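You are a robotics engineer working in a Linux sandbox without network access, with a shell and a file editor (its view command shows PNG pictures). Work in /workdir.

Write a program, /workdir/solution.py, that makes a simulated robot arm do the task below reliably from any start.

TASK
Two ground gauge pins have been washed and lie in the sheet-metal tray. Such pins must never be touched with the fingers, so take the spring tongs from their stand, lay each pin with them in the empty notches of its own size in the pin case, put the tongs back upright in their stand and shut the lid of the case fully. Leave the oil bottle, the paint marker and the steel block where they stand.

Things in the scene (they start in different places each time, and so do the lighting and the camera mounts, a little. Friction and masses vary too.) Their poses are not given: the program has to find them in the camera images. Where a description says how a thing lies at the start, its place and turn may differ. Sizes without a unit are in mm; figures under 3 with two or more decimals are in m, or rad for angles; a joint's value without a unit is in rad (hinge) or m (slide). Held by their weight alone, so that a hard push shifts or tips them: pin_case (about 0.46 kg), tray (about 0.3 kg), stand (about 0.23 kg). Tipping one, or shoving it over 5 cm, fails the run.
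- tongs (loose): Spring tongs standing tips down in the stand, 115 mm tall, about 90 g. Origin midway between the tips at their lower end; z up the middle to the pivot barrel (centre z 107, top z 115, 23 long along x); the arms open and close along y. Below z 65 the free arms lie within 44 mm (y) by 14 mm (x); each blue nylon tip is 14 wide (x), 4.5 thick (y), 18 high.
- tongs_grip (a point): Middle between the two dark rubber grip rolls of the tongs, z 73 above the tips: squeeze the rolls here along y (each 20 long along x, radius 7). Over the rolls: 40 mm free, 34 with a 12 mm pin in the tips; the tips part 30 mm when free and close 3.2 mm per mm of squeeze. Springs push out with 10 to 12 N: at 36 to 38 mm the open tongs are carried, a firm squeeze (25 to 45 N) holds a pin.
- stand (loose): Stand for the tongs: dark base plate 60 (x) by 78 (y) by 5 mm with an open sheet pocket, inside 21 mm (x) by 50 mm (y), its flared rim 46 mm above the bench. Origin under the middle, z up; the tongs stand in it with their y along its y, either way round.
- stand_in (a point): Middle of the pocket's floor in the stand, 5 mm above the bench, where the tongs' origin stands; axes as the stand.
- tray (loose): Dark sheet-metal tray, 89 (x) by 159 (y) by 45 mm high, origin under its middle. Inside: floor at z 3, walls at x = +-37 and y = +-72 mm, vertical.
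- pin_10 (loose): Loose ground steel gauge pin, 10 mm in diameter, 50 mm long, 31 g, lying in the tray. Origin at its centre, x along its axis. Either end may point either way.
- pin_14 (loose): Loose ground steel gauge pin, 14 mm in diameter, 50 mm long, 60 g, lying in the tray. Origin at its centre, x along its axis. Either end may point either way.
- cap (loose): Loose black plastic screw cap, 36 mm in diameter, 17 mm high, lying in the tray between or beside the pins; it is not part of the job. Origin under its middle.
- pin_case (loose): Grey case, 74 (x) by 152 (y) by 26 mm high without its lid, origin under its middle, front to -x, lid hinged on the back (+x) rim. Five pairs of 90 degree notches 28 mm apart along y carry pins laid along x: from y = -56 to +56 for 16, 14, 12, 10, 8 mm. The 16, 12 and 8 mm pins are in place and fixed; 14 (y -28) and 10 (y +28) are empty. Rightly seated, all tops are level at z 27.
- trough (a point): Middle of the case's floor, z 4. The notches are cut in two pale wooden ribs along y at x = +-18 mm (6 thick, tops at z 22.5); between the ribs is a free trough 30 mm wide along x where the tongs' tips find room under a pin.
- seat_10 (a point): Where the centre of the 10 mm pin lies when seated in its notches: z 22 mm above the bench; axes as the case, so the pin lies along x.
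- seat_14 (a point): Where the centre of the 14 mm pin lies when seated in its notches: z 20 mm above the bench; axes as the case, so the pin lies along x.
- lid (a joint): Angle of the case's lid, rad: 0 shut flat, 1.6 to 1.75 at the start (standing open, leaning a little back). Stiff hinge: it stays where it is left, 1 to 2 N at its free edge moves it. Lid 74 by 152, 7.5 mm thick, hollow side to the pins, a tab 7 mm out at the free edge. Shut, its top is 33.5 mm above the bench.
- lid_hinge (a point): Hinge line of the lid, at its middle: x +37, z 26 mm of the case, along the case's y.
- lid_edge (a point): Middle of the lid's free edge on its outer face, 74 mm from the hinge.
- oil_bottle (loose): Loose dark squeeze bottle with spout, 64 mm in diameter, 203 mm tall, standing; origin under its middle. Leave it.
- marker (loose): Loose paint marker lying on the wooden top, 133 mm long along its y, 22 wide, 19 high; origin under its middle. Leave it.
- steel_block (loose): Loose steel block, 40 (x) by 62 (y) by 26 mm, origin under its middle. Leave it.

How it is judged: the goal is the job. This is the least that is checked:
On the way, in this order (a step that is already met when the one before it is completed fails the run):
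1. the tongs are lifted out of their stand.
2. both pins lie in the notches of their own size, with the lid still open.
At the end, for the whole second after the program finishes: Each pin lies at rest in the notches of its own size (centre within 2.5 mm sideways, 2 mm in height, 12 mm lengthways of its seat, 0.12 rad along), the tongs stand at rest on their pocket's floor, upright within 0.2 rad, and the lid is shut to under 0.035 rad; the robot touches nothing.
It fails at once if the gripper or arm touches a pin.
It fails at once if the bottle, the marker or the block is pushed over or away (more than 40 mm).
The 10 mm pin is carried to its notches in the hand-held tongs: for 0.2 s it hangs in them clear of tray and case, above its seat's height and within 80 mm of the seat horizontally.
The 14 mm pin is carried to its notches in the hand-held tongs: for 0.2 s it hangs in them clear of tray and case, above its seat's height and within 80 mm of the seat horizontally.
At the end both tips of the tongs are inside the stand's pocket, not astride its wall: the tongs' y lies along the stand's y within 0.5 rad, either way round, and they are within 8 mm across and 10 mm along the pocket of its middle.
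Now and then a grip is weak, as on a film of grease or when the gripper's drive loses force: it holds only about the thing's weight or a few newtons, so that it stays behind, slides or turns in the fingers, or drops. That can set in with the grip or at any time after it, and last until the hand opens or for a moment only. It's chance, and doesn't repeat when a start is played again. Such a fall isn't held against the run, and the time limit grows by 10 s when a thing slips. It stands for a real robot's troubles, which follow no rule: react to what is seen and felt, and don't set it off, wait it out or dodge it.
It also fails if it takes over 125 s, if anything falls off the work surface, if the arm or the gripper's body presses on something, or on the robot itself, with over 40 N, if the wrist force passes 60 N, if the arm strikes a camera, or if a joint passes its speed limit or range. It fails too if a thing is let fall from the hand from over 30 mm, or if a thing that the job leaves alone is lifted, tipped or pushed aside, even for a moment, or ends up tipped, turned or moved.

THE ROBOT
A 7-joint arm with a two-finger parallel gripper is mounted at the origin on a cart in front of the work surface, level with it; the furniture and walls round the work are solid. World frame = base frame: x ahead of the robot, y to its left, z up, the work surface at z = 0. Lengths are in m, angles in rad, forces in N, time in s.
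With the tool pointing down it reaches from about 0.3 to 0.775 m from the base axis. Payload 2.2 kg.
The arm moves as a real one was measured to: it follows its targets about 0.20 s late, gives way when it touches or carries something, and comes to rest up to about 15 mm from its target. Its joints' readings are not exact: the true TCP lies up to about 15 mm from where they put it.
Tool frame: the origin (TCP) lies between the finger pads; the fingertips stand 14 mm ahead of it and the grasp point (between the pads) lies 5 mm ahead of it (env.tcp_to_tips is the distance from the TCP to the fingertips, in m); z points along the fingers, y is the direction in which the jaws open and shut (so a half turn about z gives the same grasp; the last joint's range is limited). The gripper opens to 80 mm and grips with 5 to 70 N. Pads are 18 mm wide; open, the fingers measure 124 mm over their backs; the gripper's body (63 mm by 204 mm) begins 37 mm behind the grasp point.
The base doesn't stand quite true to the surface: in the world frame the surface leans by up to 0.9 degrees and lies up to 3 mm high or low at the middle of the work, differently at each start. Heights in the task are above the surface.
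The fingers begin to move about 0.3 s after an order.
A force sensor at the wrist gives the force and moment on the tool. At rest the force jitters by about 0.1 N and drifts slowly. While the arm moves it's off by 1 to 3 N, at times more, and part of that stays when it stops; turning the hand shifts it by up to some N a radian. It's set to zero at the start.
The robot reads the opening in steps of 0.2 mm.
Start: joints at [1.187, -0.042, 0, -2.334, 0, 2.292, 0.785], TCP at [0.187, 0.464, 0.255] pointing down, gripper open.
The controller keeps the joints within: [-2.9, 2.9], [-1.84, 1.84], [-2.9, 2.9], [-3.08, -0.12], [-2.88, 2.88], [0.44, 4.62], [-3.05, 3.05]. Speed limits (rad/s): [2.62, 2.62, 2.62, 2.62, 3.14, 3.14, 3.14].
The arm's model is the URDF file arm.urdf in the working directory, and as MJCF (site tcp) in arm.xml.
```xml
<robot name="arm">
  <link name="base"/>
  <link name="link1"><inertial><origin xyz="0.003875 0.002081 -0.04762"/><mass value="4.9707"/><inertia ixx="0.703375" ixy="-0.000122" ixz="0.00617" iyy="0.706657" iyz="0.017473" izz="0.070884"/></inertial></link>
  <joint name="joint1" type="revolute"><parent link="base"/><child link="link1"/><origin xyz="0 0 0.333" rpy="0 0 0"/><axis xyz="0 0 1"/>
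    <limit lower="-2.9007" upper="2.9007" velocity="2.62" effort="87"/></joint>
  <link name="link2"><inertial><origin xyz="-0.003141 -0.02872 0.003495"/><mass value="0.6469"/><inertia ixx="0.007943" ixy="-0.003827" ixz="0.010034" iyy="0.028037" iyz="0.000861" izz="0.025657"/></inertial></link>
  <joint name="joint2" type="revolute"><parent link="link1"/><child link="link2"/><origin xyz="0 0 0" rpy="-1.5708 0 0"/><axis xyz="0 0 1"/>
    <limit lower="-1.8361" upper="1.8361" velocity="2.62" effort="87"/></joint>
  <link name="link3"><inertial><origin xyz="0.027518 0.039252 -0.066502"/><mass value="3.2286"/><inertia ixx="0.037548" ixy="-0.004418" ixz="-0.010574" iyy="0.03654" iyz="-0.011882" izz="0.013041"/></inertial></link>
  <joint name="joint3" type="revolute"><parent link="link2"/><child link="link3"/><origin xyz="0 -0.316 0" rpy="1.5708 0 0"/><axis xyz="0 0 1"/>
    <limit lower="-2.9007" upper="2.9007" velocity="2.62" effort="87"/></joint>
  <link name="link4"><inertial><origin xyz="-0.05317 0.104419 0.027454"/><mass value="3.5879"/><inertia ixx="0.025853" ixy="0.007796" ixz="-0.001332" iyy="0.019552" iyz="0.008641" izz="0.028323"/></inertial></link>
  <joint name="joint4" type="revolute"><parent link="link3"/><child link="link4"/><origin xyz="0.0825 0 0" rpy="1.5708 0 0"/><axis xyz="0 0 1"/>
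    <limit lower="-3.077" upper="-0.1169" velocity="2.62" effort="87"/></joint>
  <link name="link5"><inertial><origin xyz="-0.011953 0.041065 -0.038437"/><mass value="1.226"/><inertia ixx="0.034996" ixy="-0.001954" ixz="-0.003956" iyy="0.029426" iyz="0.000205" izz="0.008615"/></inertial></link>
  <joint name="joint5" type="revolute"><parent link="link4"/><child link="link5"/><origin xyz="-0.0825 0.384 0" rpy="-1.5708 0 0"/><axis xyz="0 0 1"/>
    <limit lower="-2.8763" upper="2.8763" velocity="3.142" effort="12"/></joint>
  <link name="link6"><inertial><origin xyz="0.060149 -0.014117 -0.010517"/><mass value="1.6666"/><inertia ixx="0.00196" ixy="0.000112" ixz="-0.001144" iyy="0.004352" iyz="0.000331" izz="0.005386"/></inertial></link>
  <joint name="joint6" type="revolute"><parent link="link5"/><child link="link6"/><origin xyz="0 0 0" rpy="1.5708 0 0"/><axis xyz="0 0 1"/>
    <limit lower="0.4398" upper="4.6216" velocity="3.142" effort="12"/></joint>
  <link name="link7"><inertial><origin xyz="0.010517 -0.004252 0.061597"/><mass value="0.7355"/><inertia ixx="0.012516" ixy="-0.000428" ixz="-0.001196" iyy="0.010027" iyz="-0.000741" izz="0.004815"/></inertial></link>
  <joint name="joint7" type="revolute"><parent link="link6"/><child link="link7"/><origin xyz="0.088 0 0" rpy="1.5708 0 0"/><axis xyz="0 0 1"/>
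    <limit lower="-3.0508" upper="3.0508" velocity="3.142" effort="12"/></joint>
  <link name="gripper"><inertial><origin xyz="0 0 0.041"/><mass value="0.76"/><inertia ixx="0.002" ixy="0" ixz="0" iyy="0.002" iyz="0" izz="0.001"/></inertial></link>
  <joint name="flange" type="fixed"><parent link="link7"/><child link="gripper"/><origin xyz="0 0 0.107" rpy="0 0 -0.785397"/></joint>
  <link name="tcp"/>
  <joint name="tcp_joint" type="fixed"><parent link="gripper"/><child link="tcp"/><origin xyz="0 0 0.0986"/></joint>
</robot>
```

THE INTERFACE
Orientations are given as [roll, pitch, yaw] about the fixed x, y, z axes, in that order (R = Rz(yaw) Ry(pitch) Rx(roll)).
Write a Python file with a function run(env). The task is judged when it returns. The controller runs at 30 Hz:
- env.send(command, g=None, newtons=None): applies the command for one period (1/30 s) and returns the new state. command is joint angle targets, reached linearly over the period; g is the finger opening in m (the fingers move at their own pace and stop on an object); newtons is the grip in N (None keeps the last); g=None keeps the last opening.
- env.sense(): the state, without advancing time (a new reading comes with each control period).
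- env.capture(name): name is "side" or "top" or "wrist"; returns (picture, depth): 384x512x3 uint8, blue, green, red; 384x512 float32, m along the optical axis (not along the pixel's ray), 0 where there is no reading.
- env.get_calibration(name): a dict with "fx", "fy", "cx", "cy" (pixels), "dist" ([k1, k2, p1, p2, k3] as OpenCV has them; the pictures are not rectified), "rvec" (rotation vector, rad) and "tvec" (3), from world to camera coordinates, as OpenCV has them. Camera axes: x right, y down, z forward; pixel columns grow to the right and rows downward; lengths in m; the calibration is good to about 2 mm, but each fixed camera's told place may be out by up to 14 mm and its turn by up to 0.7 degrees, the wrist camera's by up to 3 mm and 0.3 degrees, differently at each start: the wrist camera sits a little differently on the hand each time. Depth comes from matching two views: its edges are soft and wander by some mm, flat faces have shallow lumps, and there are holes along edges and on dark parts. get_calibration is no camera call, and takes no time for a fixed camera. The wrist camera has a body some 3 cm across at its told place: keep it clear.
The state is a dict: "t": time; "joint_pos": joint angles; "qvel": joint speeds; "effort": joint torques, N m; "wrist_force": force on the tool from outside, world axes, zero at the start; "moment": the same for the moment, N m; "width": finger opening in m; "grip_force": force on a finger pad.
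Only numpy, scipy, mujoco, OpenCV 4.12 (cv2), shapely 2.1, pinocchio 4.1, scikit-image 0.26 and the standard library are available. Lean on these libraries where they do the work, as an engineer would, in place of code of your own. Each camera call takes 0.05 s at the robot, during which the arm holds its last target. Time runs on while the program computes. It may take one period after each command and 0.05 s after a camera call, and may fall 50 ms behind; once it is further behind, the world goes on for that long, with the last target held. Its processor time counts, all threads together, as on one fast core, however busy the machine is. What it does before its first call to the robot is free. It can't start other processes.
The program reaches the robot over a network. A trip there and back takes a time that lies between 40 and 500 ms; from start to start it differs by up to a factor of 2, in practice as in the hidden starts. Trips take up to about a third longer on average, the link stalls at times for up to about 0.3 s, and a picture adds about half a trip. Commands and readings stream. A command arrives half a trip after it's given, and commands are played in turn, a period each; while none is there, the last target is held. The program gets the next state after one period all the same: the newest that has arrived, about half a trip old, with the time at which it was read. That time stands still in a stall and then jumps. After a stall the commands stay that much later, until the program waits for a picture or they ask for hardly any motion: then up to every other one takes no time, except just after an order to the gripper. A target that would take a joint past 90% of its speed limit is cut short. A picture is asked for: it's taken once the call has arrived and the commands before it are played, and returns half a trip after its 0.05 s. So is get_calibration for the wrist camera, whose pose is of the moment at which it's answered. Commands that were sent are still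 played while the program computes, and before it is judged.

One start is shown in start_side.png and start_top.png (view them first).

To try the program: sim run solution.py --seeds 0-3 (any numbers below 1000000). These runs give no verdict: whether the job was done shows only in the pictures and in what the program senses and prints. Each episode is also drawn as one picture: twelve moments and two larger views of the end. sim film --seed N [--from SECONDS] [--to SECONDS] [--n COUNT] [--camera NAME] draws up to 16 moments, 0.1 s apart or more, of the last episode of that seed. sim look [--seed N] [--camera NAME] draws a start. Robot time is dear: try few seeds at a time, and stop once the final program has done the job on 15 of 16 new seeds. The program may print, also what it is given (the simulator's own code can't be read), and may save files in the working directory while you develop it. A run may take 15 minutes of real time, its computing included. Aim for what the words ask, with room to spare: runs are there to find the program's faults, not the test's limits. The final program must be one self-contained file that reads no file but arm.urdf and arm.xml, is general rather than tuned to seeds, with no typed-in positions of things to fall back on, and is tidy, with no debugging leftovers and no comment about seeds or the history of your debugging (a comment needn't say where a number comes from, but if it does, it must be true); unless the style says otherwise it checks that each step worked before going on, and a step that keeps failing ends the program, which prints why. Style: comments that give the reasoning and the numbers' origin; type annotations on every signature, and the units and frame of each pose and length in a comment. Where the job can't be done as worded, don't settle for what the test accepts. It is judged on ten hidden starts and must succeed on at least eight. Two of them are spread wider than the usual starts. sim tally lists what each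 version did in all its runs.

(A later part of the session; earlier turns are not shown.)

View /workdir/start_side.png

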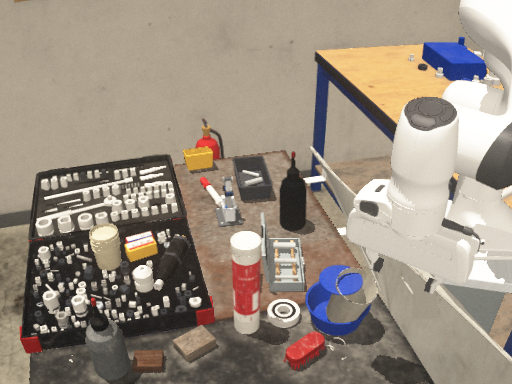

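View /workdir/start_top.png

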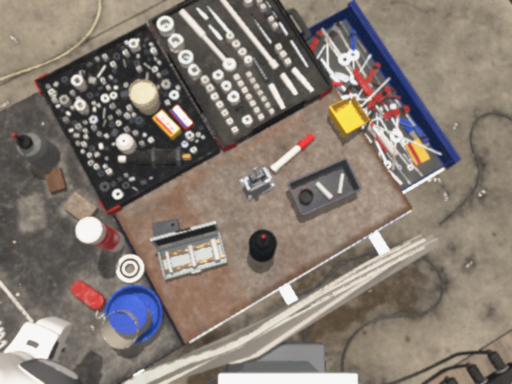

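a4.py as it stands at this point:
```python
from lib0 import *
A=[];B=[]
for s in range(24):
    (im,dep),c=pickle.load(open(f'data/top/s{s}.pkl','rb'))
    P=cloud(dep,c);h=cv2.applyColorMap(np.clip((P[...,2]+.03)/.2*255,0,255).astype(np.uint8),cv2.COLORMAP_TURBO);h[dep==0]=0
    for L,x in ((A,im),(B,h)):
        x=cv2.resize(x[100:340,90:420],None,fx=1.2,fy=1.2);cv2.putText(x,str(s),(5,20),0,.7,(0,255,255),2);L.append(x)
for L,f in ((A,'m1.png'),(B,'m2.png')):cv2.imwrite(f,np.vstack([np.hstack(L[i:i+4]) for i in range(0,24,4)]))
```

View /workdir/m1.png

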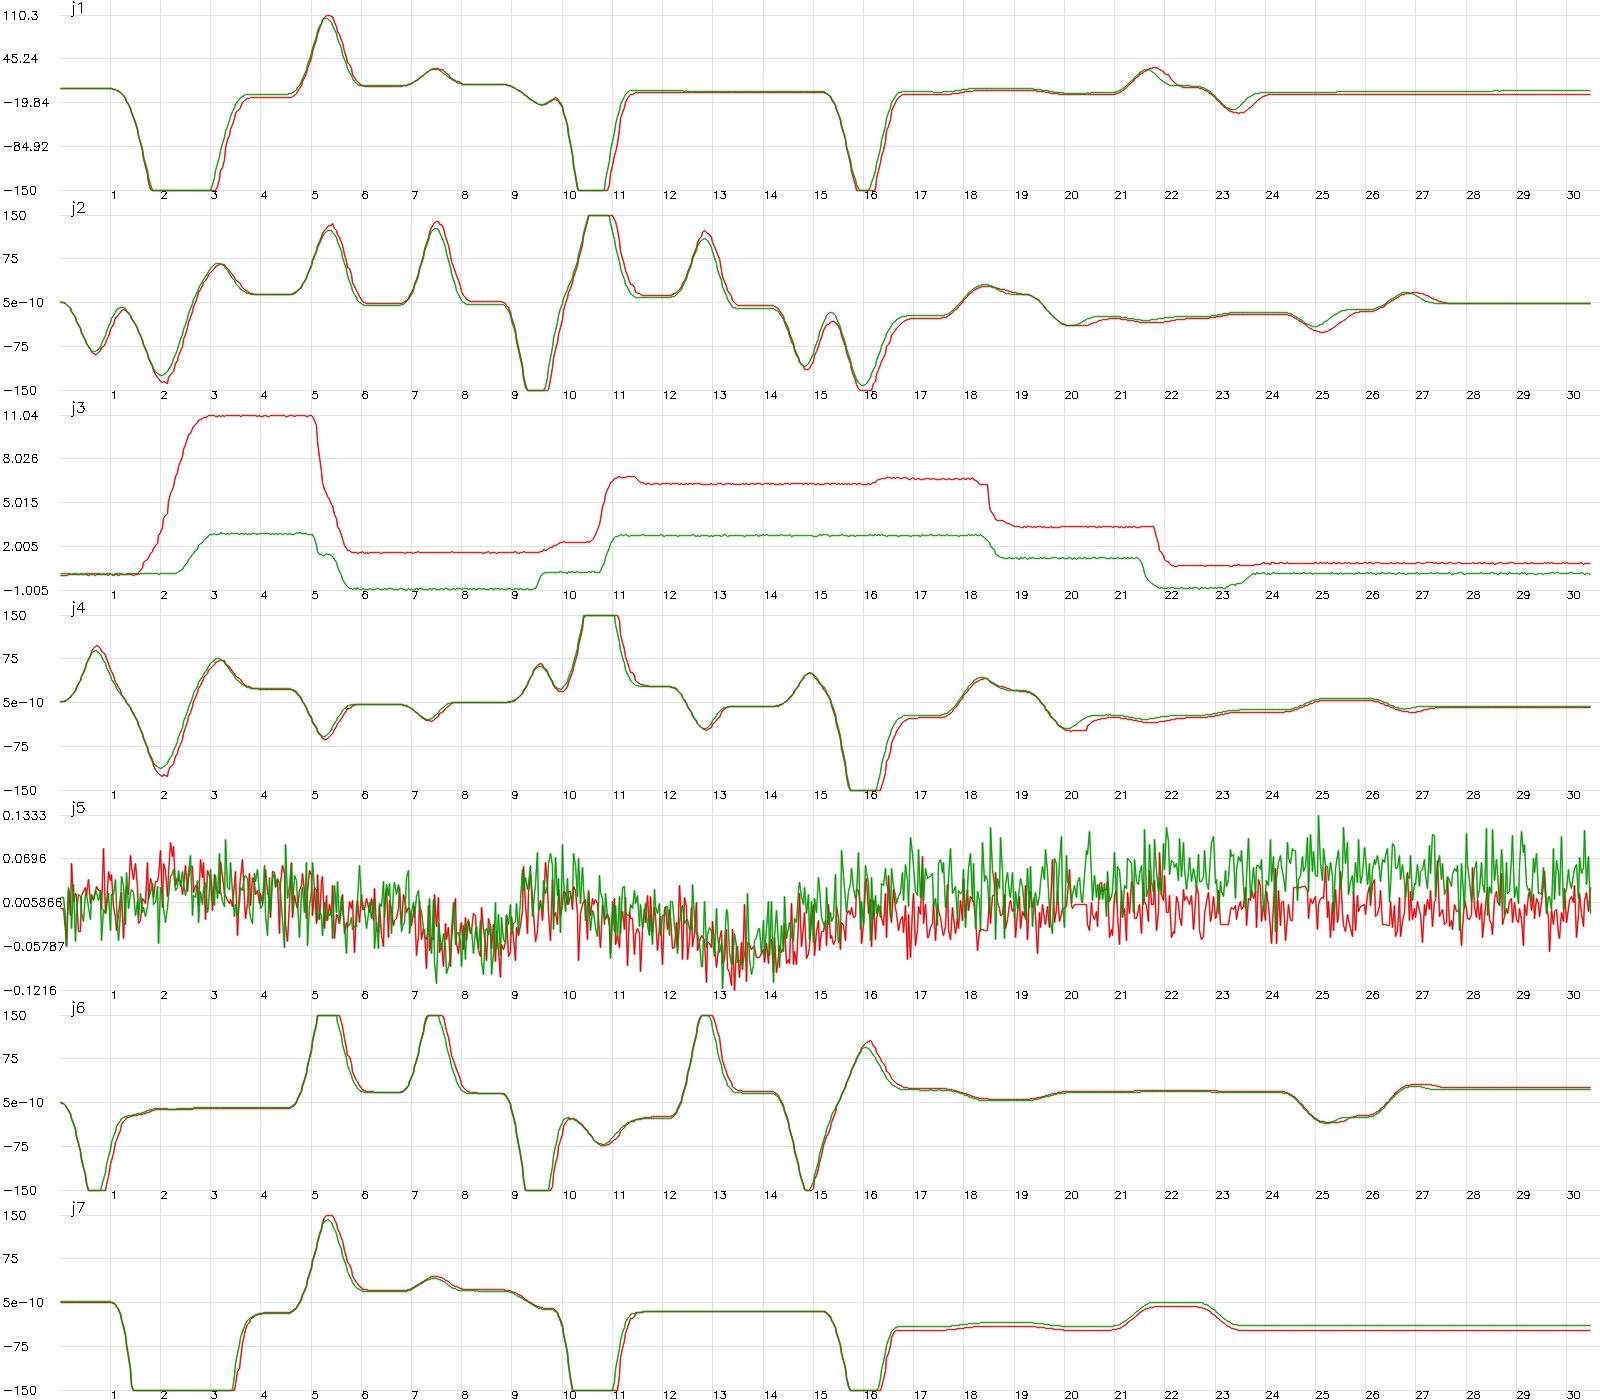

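```bash
cd /workdir; mkdir -p parts; cat > parts/10_geometry.py <<'E'
"""Lay two gauge pins in their case with spring tongs, put the tongs back and shut the lid.

The top camera gives a rough map. Everything precise is measured with the wrist camera from
just above the place concerned, so that the error of the joint readings drops out.

Conventions
- Lengths are in m, angles in rad, forces in N and times in s. Shapes alone are written in mm.
- "World" is the base frame as the joint readings give it. The bench leans a little in it, so
  each picture also has a "bench" frame, whose z is the height above the bench.
- A Pose is a 4x4 matrix taking a thing's own coordinates to the frame named in the comment.
- The frames of the tool, tongs, stand, tray, case and pins are those of the task.
"""
from __future__ import annotations

import itertools
from dataclasses import dataclass
from typing import Any, Callable, Iterable, Sequence

import cv2
import mujoco
import numpy as np
from numpy.linalg import inv, norm
from scipy import ndimage
from scipy.optimize import least_squares
from scipy.spatial import cKDTree
from scipy.spatial.transform import Rotation

Array = np.ndarray
Pose = np.ndarray
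Part = tuple[Pose, Array, float]  # pose in its shape, half sizes (m), rounding about its x (m)

MM = 1e-3
DT = 1 / 30  # s, control period


class Failed(Exception):
    """A step did not work; the message says why."""


# --------------------------------------------------------------------------------- geometry

def frame(x: float = 0, y: float = 0, z: float = 0,
          yaw: float = 0, pitch: float = 0, roll: float = 0) -> Pose:
    """Pose at (x, y, z) m, turned by Rz(yaw) Ry(pitch) Rx(roll)."""
    (cy, cp, cr), (sy, sp, sr) = np.cos([yaw, pitch, roll]), np.sin([yaw, pitch, roll])
    return np.array([[cy * cp, cy * sp * sr - sy * cr, cy * sp * cr + sy * sr, x],
                     [sy * cp, sy * sp * sr + cy * cr, sy * sp * cr - cy * sr, y],
                     [-sp, cp * sr, cp * cr, z],
                     [0, 0, 0, 1]])


def apply(pose: Pose, points: Array) -> Array:
    """Points (m) given in a pose's own frame, in the frame that the pose is given in."""
    return points @ pose[:3, :3].T + pose[:3, 3]


def heading(pose: Pose) -> float:
    """Direction (rad) of a pose's x axis, seen from above."""
    return float(np.arctan2(pose[1, 0], pose[0, 0]))


def turn_between(a: Array, b: Array) -> Pose:
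    """The smallest rotation that takes direction a to direction b."""
    pose = np.eye(4)
    pose[:3, :3] = Rotation.align_vectors([b], [a])[0].as_matrix()
    return pose


def lattice(*axes: Sequence[float]) -> Array:
    """All combinations of the given coordinates, one per row."""
    return np.stack(np.meshgrid(*axes, indexing="ij"), -1).reshape(-1, len(axes))


def box(centre: Sequence[float], size: Sequence[float], pitch: float = 0, roll: float = 0) -> Part:
    """A box; centre and full size in mm, in the frame of its shape."""
    return frame(*np.multiply(centre, MM), 0, pitch, roll), np.multiply(size, MM / 2), 0.0


def rod(centre: Sequence[float], diameter: float, length: float, upright: bool = False) -> Part:
    """A cylinder along x, or along z if upright; all in mm, in the frame of its shape."""
    pose, half, _ = box(centre, (length, diameter, diameter), pitch=np.pi / 2 * upright)
    return pose, half, diameter * MM / 2


def walls(x: float, y: float, thickness: float, low: float, high: float) -> list[Part]:
    """Four walls with their inner faces at +-x and +-y, from z low to high; all in mm."""
    z, height, t = (low + high) / 2, high - low, thickness
    return [part for s in (-1, 1) for part in (
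        box((s * (x + t / 2), 0, z), (t, 2 * (y + t), height)),
        box((0, s * (y + t / 2), z), (2 * (x + t), t, height)))]


class Shape:
    """A union of boxes and cylinders: fitted to depth points, and kept clear of the hand."""

    def __init__(self, parts: Sequence[Part]) -> None:
        self.parts = list(parts)
        to_parts = np.array([inv(pose) for pose, _, _ in parts], np.float32)
        self._turn = to_parts[:, :3, :3].transpose(1, 0, 2)
        self._shift = to_parts[:, :3, 3].T[..., None]
        self._half = np.array([half for _, half, _ in parts], np.float32).T[..., None]
        self._round = np.array([radius for _, _, radius in parts], np.float32)[:, None]
        signs = lattice((-1, 1), (-1, 1), (-1, 1))
        corners = np.vstack([apply(pose, signs * half) for pose, half, _ in parts])
        self.low, self.high = corners.min(0), corners.max(0)  # m, bounds in the shape's frame

    def distance(self, points: Array) -> Array:
        """Signed distance (m) of points (m, the shape's frame) from the surface."""
        x, y, z = np.abs(self._turn @ points.T.astype(np.float32) + self._shift) - self._half
        across = self._corner(y + self._round, z + self._round) - self._round
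        return self._corner(x, across).min(0).astype(float)

    @staticmethod
    def _corner(a: Array, b: Array) -> Array:
        """Signed distance from the quadrant a < 0, b < 0."""
        outside = np.sqrt(np.maximum(a, 0) ** 2 + np.maximum(b, 0) ** 2)
        return outside + np.minimum(np.maximum(a, b), 0)

    def near(self, points: Array, reach: float) -> Array:
        """Which points (m, the shape's frame) lie within reach (m) of the shape's bounds."""
        return ((points > self.low - reach) & (points < self.high + reach)).all(-1)

    def skin(self, step: float) -> Array:
        """Points (m, the shape's frame) on the surface, about step (m) apart."""
        points = []
        for pose, half, radius in self.parts:
            grid = lattice(*(np.linspace(-h, h, int(np.ceil(2 * h / step)) + 1) for h in half))
            grid = grid[np.isclose(np.abs(grid), half).any(1)]
            if radius:
                grid[:, 1:] *= radius / np.maximum(norm(grid[:, 1:], axis=1), radius)[:, None]
            points.append(apply(pose, grid))
        return np.vstack(points)


@dataclass
class Thing:
    """A shape and where it was last seen (world)."""
    shape: Shape
    pose: Pose

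    def distance(self, points: Array, reach: float) -> Array:
        """Signed distance (m) of points (m, world) from the thing, cut off at reach (m)."""
        local = apply(inv(self.pose), points)
        near = self.shape.near(local, reach)
        distance = np.full(len(points), reach)
        distance[near] = np.minimum(self.shape.distance(local[near]), reach)
        return distance


# Sizes are the task's. What it leaves open (wall thicknesses, the bottle's outline, the flare
# of the pocket, the upper arms of the tongs) is read off wrist-camera point clouds.
BOTTLE = Shape([rod((0, 0, height / 2), diameter, height, upright=True)
                for diameter, height in ((64, 112), (55, 127), (32, 157), (10, 203))])
TRAY = Shape([box((0, 0, 1.5), (78, 148, 3)), *walls(37, 72, 2, 0, 45),
              *walls(37, 72, 7.5, 43, 45)])
STAND = Shape([box((0, 0, 2.5), (60, 78, 5)), *walls(10.5, 25, 1.5, 5, 40),
               *(box((s * 13.5, 0, 42.5), (1.5, 56, 8), pitch=s * 0.65) for s in (-1, 1)),
               *(box((0, s * 28, 42.5), (27, 1.5, 8), roll=-s * 0.65) for s in (-1, 1))])
POCKET_FLOOR = 0.005  # m, z in the stand's frame

PIN_LENGTH = 0.050  # m
PINS = {size: Shape([rod((0, 0, 0), size, 50)]) for size in (14, 10)}  # by diameter in mm
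SEATS = {14: frame(0, -0.028, 0.020), 10: frame(0, 0.028, 0.022)}  # pin poses in the case


def rib(x: float) -> list[Part]:
    """One notched rib at x (mm, case frame): a low bar with a 90 degree tooth between seats."""
    teeth = [box((x, y, 22.5 - 14 / np.sqrt(2) + 2), (6, 14, 14), roll=np.pi / 4)
             for y in (-42, -14, 14, 42)]
    return [box((x, 0, 7), (6, 146, 6)), *teeth]


CASE = Shape([box((0, 0, 2), (74, 152, 4)), *walls(34.5, 73.5, 2.5, 0, 26), *rib(-18), *rib(18),
              *(rod((0, y, 27 - size / 2), size, 50) for size, y in ((16, -56), (12, 0), (8, 56)))])
# The lid's frame lies on the hinge and has the case's axes when the lid is shut.
LID = Shape([box((-37, 0, 5.75), (74, 152, 3.5)), box((-77, 0, 5.5), (8, 36, 4)),
             box((-73, 0, 3.75), (2, 152, 7.5)),
             *(box((-37, y, 3.75), (74, 2, 7.5)) for y in (-75, 75))])
LID_TOP = 0.0075  # m, z of the outer face in the lid's frame
LID_OPEN = 1.68  # rad, middle of the range at the start


def lid_pose(angle: float) -> Pose:
    """Pose of the lid in the case's frame."""
    return frame(0.037, 0, 0.026, pitch=angle)


GRIP_HEIGHT = 0.073  # m, z of the grip rolls in the tongs' frame
TONGS_HEIGHT = 0.115  # m


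def tongs_parts(gap: float) -> list[Part]:
    """The tongs with their tips gap (mm) apart; each arm swings about the pivot at z 107."""
    parts = [rod((0, 0, 107), 13, 23), *(rod((x, 0, 107), 16, 2) for x in (-10.5, 10.5))]
    for s in (-1, 1):
        swing = frame(z=0.107, roll=-s * (30 - gap) / 200) @ frame(z=-0.107)
        arm = [box((0, s * 9, 93), (14, 3, 32), roll=s * 0.33), rod((0, s * 13, 73), 14, 20),
               box((0, s * 19.5, 42), (14, 5, 48)), box((0, s * 17.25, 9), (14, 4.5, 18))]
        parts += [(swing @ pose, half, radius) for pose, half, radius in arm]
    return parts


TONGS = Shape(tongs_parts(30))
E
cat > parts/20_vision.py <<'E'


# ----------------------------------------------------------------------------------- vision

class Lens:
    """The ray of every pixel of one camera."""

    def __init__(self, calibration: dict[str, Any]) -> None:
        c = calibration
        self.focal = c["fx"]  # pixels
        self.matrix = np.array([[c["fx"], 0, c["cx"]], [0, c["fy"], c["cy"]], [0, 0, 1]])
        self.distortion = np.asarray(c["dist"], float)
        pixels = lattice(np.arange(384.0), np.arange(512.0))[:, None, ::-1].copy()
        plane = cv2.undistortPoints(pixels, self.matrix, self.distortion).reshape(384, 512, 2)
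        self.rays = np.dstack([plane, np.ones((384, 512))]).astype(np.float32)  # camera frame
        turn = cv2.Rodrigues(np.asarray(c["rvec"], float))[0]
        self.pose = inv(np.vstack([np.c_[turn, c["tvec"]], [0, 0, 0, 1]]))  # world, when told


class View:
    """One picture as a point cloud, levelled on the bench."""

    def __init__(self, picture: Array, depth: Array, lens: Lens, camera: Pose,
                 bench: Pose | None = None) -> None:
        """camera is the camera's pose and bench an earlier view's bench frame (both world)."""
        self.picture, self.lens, self.camera = picture, lens, camera
        depth = cv2.medianBlur(depth, 3)
        # Soft depth edges smear points along the rays. They look like surfaces seen edge on,
        # so whatever is steeper than 76 degrees (slope 4) against its ray is dropped.
        slope = cv2.magnitude(cv2.Sobel(depth, -1, 1, 0), cv2.Sobel(depth, -1, 0, 1)) / 8
        valid = (depth > 0) & (slope * lens.focal < 4 * depth)
        world = apply(camera.astype(np.float32), lens.rays[valid] * depth[valid, None])
        self.bench = self._level(world[::23], np.eye(4) if bench is None else bench)  # world
        self.points = apply(inv(self.bench).astype(np.float32), world)  # m, bench frame
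        self.colours = picture[valid]

    @staticmethod
    def _level(points: Array, guess: Pose) -> Pose:
        """The bench frame (world) from points (m, world): the commonest plane near the guess."""
        local = apply(inv(guess), points)
        local = local[np.abs(local[:, 2]) < 0.04]
        if len(local) < 200:
            raise Failed("the bench is not in the picture")
        design = np.c_[local[:, :2], np.ones(len(local))]
        trios = np.random.default_rng(0).integers(len(local), size=(80, 3))
        planes = (np.linalg.pinv(design[trios]) @ local[trios, 2:])[..., 0]
        planes = np.vstack([planes[norm(planes[:, :2], axis=1) < 0.06], np.zeros(3)])
        # 1.5 mm is twice the depth noise, and half the height of the tray's floor.
        plane = planes[(np.abs(planes @ design.T - local[:, 2]) < 0.0015).sum(1).argmax()]
        for _ in range(4):
            on = np.abs(design @ plane - local[:, 2]) < 0.0015
            plane = np.linalg.lstsq(design[on], local[on, 2], rcond=None)[0]
        return guess @ frame(z=plane[2], pitch=-np.arctan(plane[0]), roll=np.arctan(plane[1]))

    def on_bench(self, pose: Pose, z: float = 0) -> Pose:
        """A pose (world) set upright at height z (m) above this view's bench (world)."""
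        local = inv(self.bench) @ pose
        return self.bench @ frame(local[0, 3], local[1, 3], z, heading(local))

    def around(self, thing: Thing, reach: float, above: float, below: float = 1) -> Array:
        """Points (m, the thing's frame) within reach of a thing and between two heights (m)."""
        points = self.points[(self.points[:, 2] > above) & (self.points[:, 2] < below)]
        local = apply(inv(thing.pose) @ self.bench, points)
        return local[thing.shape.near(local, reach)]


def thin_out(points: Array, count: int) -> Array:
    """At most count of the points, picked evenly."""
    return points[np.linspace(0, len(points) - 1, min(count, len(points))).astype(int)]


def fit(shape: Shape, points: Array, free: Sequence[int], scales: Sequence[float]
        ) -> tuple[Pose, float]:
    """Move a shape onto points (m, its present frame).

    free picks the arguments of frame() that may change; scales (m) are the distances beyond
    which a point counts as an outlier, pass by pass. Returns the shape's new pose in its
    present frame and the share of the points within 1.5 mm of it.
    """
    if len(points) < 40:
        return np.eye(4), 0.0
    points = thin_out(points, 900)
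    unit = np.array([1, 1, 1, 30, 30, 30])[list(free)] * MM  # 30 mrad move a rim by 1 to 2 mm

    def pose(values: Array) -> Pose:
        arguments = np.zeros(6)
        arguments[list(free)] = values * unit
        return frame(*arguments)

    def misfit(values: Array) -> Array:
        return shape.distance(apply(inv(pose(values)), points)) / MM

    def slopes(values: Array) -> Array:
        here = misfit(values)
        return np.array([(misfit(values + step) - here) / 0.05
                         for step in np.eye(len(free)) * 0.05]).T

    values = np.zeros(len(free))
    for scale in scales:
        values = least_squares(misfit, values, slopes, loss="cauchy", f_scale=scale / MM,
                               x_scale=3.0, ftol=1e-3, max_nfev=12).x
    return pose(values), float(np.mean(np.abs(misfit(values)) < 1.5))


FLAT = (0, 1, 3)  # x, y and yaw: the freedom of a thing that stands on the bench

CELL = 0.004  # m, cell of the height maps
MAP_CORNER = np.array([0.1, -0.55])  # m, bench frame; the map covers the arm's reach ahead
MAP_SIZE = (200, 290)  # cells along x and y


def height_map(points: Array) -> Array:
    """Greatest height (m) in each cell, from points (m, bench frame); NaN where there is none."""
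    cells = np.floor((points[:, :2] - MAP_CORNER) / CELL + 0.5).astype(int)
    inside = ((cells >= 0) & (cells < MAP_SIZE)).all(1)
    heights = np.full(MAP_SIZE, -np.inf, np.float32)
    np.maximum.at(heights, tuple(cells[inside].T), points[inside, 2].astype(np.float32))
    heights[np.isinf(heights)] = np.nan
    return heights


def fill_holes(heights: Array) -> Array:
    """A height map with each unseen cell taken from the nearest seen one."""
    nearest = ndimage.distance_transform_edt(np.isnan(heights), return_distances=False,
                                             return_indices=True)
    return heights[tuple(nearest)]


class Template:
    """How a shape with a strip of free bench round it looks in the top camera's height map."""

    def __init__(self, parts: Sequence[Part], ceiling: float, symmetry: float) -> None:
        """Heights are cut off at ceiling (m); the shape repeats after a turn by symmetry."""
        shape = Shape(parts)
        self.ceiling, self.symmetry = ceiling, symmetry
        self.first = np.floor(shape.low[:2] / CELL).astype(int) - 2  # cell of the corner
        last = np.ceil(shape.high[:2] / CELL).astype(int) + 2
        x, y = (np.arange(a, b + 1) * CELL for a, b in zip(self.first, last))
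        z = np.arange(0, ceiling + MM, CELL / 2)
        solid = shape.distance(lattice(x, y, z)).reshape(len(x), len(y), len(z)) < CELL / 4
        # The top camera's depth is blurred over about a cell.
        self.heights = cv2.GaussianBlur((solid * z).max(2).astype(np.float32), (0, 0), 1.2)

    def find(self, heights: Array, allowed: Array) -> tuple[Pose, float]:
        """Best pose (bench frame) among the allowed cells, and its relative squared error."""
        heights = cv2.GaussianBlur(np.clip(heights, -0.01, self.ceiling), (0, 0), 0.7)
        cells = np.argwhere(allowed)
        middle = (cells.min(0) + cells.max(0)) / 2
        half = int(norm(cells - middle, axis=1).max() - self.first.min()) + 8
        best = np.inf, np.eye(4)
        for yaw in np.arange(0, self.symmetry - 0.01, np.radians(6)):
            # The map is turned instead of the template, so that the template stays snug.
            turn = frame(yaw=yaw)[:2, :2]
            to_map = np.c_[turn, middle - turn @ (half, half)]
            turned = cv2.warpAffine(heights, to_map[::-1][:, [1, 0, 2]], (2 * half, 2 * half),
                                    flags=cv2.INTER_LINEAR | cv2.WARP_INVERSE_MAP)
            errors = cv2.matchTemplate(turned, self.heights, cv2.TM_SQDIFF)
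            corners = np.rint((cells - middle) @ turn + half + self.first).astype(int)
            errors = errors[tuple(np.clip(corners, 0, np.array(errors.shape) - 1).T)]
            if errors.min() < best[0]:
                best = errors.min(), frame(*(MAP_CORNER + cells[errors.argmin()] * CELL), 0, yaw)
        return best[1], float(best[0] / np.sum(self.heights ** 2))


def moved(parts: Iterable[Part], pose: Pose) -> list[Part]:
    """Parts placed at a pose in another shape's frame."""
    return [(pose @ own, half, radius) for own, half, radius in parts]


TEMPLATES = {
    "bottle": Template(BOTTLE.parts, 0.2, np.radians(6)),
    "case": Template(CASE.parts + moved(LID.parts, lid_pose(LID_OPEN)), 0.06, 2 * np.pi),
    "tray": Template(TRAY.parts, 0.03, np.pi),
    "stand": Template(STAND.parts + moved(TONGS.parts, frame(z=POCKET_FLOOR)), 0.09, np.pi),
}
SHAPES = {"bottle": BOTTLE, "case": CASE, "tray": TRAY, "stand": STAND}


def find_things(heights: Array) -> dict[str, Pose]:
    """Rough poses (bench frame) of the bottle, case, tray and stand in the top height map."""
    places = MAP_CORNER + lattice(*map(np.arange, MAP_SIZE)) * CELL
    radius = norm(places, axis=1).reshape(MAP_SIZE)
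    # The things stand within reach on the open bench, so there is bare bench close to each.
    bare = ndimage.binary_opening(np.abs(heights) < 0.006, iterations=4)
    allowed = (radius > 0.3) & (radius < 0.8) & (ndimage.distance_transform_edt(~bare) < 15)
    found = {}
    for name, template in TEMPLATES.items():
        pose, error = template.find(heights, allowed)
        print("DBG top", name, pose[:2, 3].round(3), round(heading(pose), 2), round(error, 2))
        if error > 0.75:
            raise Failed(f"the top camera does not show the {name}")
        found[name] = pose
        if name == "bottle":  # The others are on the same bench top, which is under 0.6 m long.
            allowed &= norm(places - pose[:2, 3], axis=1).reshape(MAP_SIZE) < 0.45
        local = apply(inv(pose), np.c_[places, np.zeros(len(places))])
        allowed &= ~SHAPES[name].near(local, 0.025).reshape(MAP_SIZE)
    return found
E
cat > t1.py <<'E'
exec(open('parts/10_geometry.py').read()+open('parts/20_vision.py').read())
import pickle,time
A=[]
for s in range(24):
    (im,dep),c=pickle.load(open(f'data/top/s{s}.pkl','rb'))
    t=time.process_time();L=Lens(c);v=View(im,dep,L,L.pose);H=fill_holes(height_map(v.points));t1=time.process_time()
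    try:f=find_things(H)
    except Failed as e:print(e);f={}
    print(s,t1-t,time.process_time()-t1)
    for n,p in f.items():
        sh=SHAPES[n];pts=np.array([[sh.low[0],sh.low[1],0],[sh.low[0],sh.high[1],0],[sh.high[0],sh.high[1],0],[sh.high[0],sh.low[1],0]])
        uv=cv2.projectPoints(apply(v.bench@p,pts),c['rvec'],c['tvec'],L.matrix,L.distortion)[0].astype(np.int32);cv2.polylines(im,[uv],n!='case',(0,255,0))
    A.append(cv2.resize(im[100:340,90:420],None,fx=1.2,fy=1.2))
cv2.imwrite('m1.png',np.vstack([np.hstack(A[i:i+4]) for i in range(0,24,4)]))
E
OMP_NUM_THREADS=1 python t1.py | paste - - - - -
```

View /workdir/m1.png

```text
DBG top bottle [0.452 0.074] 0.0 0.03	DBG top case [ 0.48  -0.066] 0.63 0.39	DBG top tray [ 0.632 -0.082] 0.52 1.06	the top camera does not show the tray	0 0.059201484999999776 0.5670672570000002
DBG top bottle [0.656 0.078] 0.0 0.03	DBG top case [ 0.48 -0.09] 0.31 0.29	DBG top tray [0.38  0.118] 2.93 0.94	the top camera does not show the tray	1 0.11113766800000002 0.5519117489999998
DBG top bottle [0.652 0.05 ] 0.0 0.04	DBG top case [ 0.52  -0.138] 0.21 0.23	DBG top tray [0.372 0.25 ] 1.99 1.29	the top camera does not show the tray	2 0.05411041899999969 0.53446851
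DBG top bottle [0.456 0.018] 0.0 0.03	DBG top case [ 0.536 -0.158] 0.52 0.31	DBG top tray [0.344 0.162] 0.63 0.93	the top camera does not show the tray	3 0.05561795399999969 0.5891215839999999
DBG top bottle [0.504 0.166] 0.0 0.04	DBG top case [ 0.532 -0.138] 0.63 0.28	DBG top tray [0.392 0.594] 1.05 0.81	the top camera does not show the tray	4 0.06800377700000038 0.6440357900000002
DBG top bottle [0.456 0.022] 0.0 0.03	DBG top case [ 0.496 -0.098] 0.52 0.32	DBG top tray [0.344 0.202] 3.04 0.88	the top camera does not show the tray	5 0.055078327999999566 0.8128789050000007
DBG top bottle [0.616 0.098] 0.0 0.05	DBG top case [ 0.524 -0.094] 0.21 0.28	DBG top tray [0.328 0.17 ] 0.52 1.21	the top camera does not show the tray	6 0.06308468699999992 0.5607477169999999
DBG top bottle [0.648 0.034] 0.0 0.09	DBG top case [ 0.536 -0.19 ] 0.42 0.31	DBG top tray [0.504 0.034] 1.88 0.97	the top camera does not show the tray	7 0.053558809000000096 0.5058669990000002
DBG top bottle [ 0.472 -0.002] 0.0 0.03	DBG top case [ 0.556 -0.194] 0.52 0.31	DBG top tray [0.548 0.182] 0.42 1.04	the top camera does not show the tray	8 0.05825133799999982 0.5664043479999998
DBG top bottle [0.632 0.13 ] 0.0 0.04	DBG top case [ 0.704 -0.034] 0.73 0.33	DBG top tray [0.492 0.09 ] 2.2 0.66	DBG top stand [ 0.548 -0.022] 0.21 0.25	9 0.05627299100000016 0.8242363959999999
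DBG top bottle [0.416 0.01 ] 0.0 0.05	DBG top case [ 0.56  -0.186] 0.52 0.34	DBG top tray [0.516 0.286] 0.73 1.57	the top camera does not show the tray	10 0.07136514100000113 0.5923128299999991
DBG top bottle [ 0.428 -0.002] 0.0 0.02	DBG top case [ 0.528 -0.114] 0.73 0.31	DBG top tray [0.332 0.146] 0.42 0.68	DBG top stand [0.516 0.078] 0.73 0.29	11 0.08033692999999964 0.8598721959999995
DBG top bottle [0.604 0.09 ] 0.0 0.07	DBG top case [ 0.56  -0.194] 0.52 0.34	DBG top tray [0.488 0.022] 3.04 1.22	the top camera does not show the tray	12 0.08425087400000031 0.705892382
DBG top bottle [0.688 0.014] 0.0 0.04	DBG top case [ 0.6   -0.054] 0.31 0.29	DBG top tray [ 0.536 -0.17 ] 0.52 0.96	the top camera does not show the tray	13 0.08078713199999932 0.655977613000001
DBG top bottle [0.64  0.098] 0.0 0.03	DBG top case [ 0.588 -0.154] 0.84 0.31	DBG top tray [0.332 0.206] 0.73 0.76	the top camera does not show the tray	14 0.08286483500000053 0.7730637900000001
DBG top bottle [0.6   0.086] 0.0 0.07	DBG top case [ 0.608 -0.158] 0.84 0.34	DBG top tray [0.352 0.138] 0.52 1.43	the top camera does not show the tray	15 0.07897707599999926 0.587734609
DBG top bottle [ 0.476 -0.05 ] 0.0 0.03	DBG top case [ 0.544 -0.21 ] 0.42 0.4	DBG top tray [0.352 0.106] 0.42 1.41	the top camera does not show the tray	16 0.055711265999999426 0.5045443020000011
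DBG top bottle [0.628 0.078] 0.0 0.04	DBG top case [ 0.532 -0.126] 0.52 0.3	DBG top tray [0.308 0.198] 0.52 1.26	the top camera does not show the tray	17 0.059117014999999995 0.5823705070000003
DBG top bottle [0.612 0.054] 0.0 0.06	DBG top case [ 0.508 -0.094] 0.52 0.29	DBG top tray [ 0.652 -0.13 ] 2.83 1.27	the top camera does not show the tray	18 0.08831024700000079 0.5432972219999996
DBG top bottle [0.628 0.082] 0.0 0.04	DBG top case [ 0.56  -0.194] 0.31 0.26	DBG top tray [0.536 0.13 ] 3.04 1.16	the top camera does not show the tray	19 0.05545362300000001 0.5542582920000001
DBG top bottle [ 0.616 -0.002] 0.0 0.03	DBG top case [ 0.56  -0.202] -2.2 0.34	DBG top tray [0.4   0.214] 2.3 0.66	DBG top stand [0.504 0.306] 0.84 0.22	20 0.05370479200000133 0.801059979999998
DBG top bottle [0.456 0.058] 0.0 0.04	DBG top case [ 0.56  -0.166] 0.42 0.28	DBG top tray [0.552 0.238] 0.31 0.93	the top camera does not show the tray	21 0.08143339300000108 0.7153887210000001
DBG top bottle [0.66 0.09] 0.0 0.05	DBG top case [ 0.6   -0.134] 0.31 0.26	DBG top tray [0.432 0.026] 0.21 0.77	the top camera does not show the tray	22 0.061235159000002426 0.547889241
DBG top bottle [0.544 0.154] 0.0 0.03	DBG top case [ 0.636 -0.066] 0.73 0.25	DBG top tray [ 0.572 -0.206] 2.09 0.83	the top camera does not show the tray	23 0.05575091400000076 0.6084828549999983
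```

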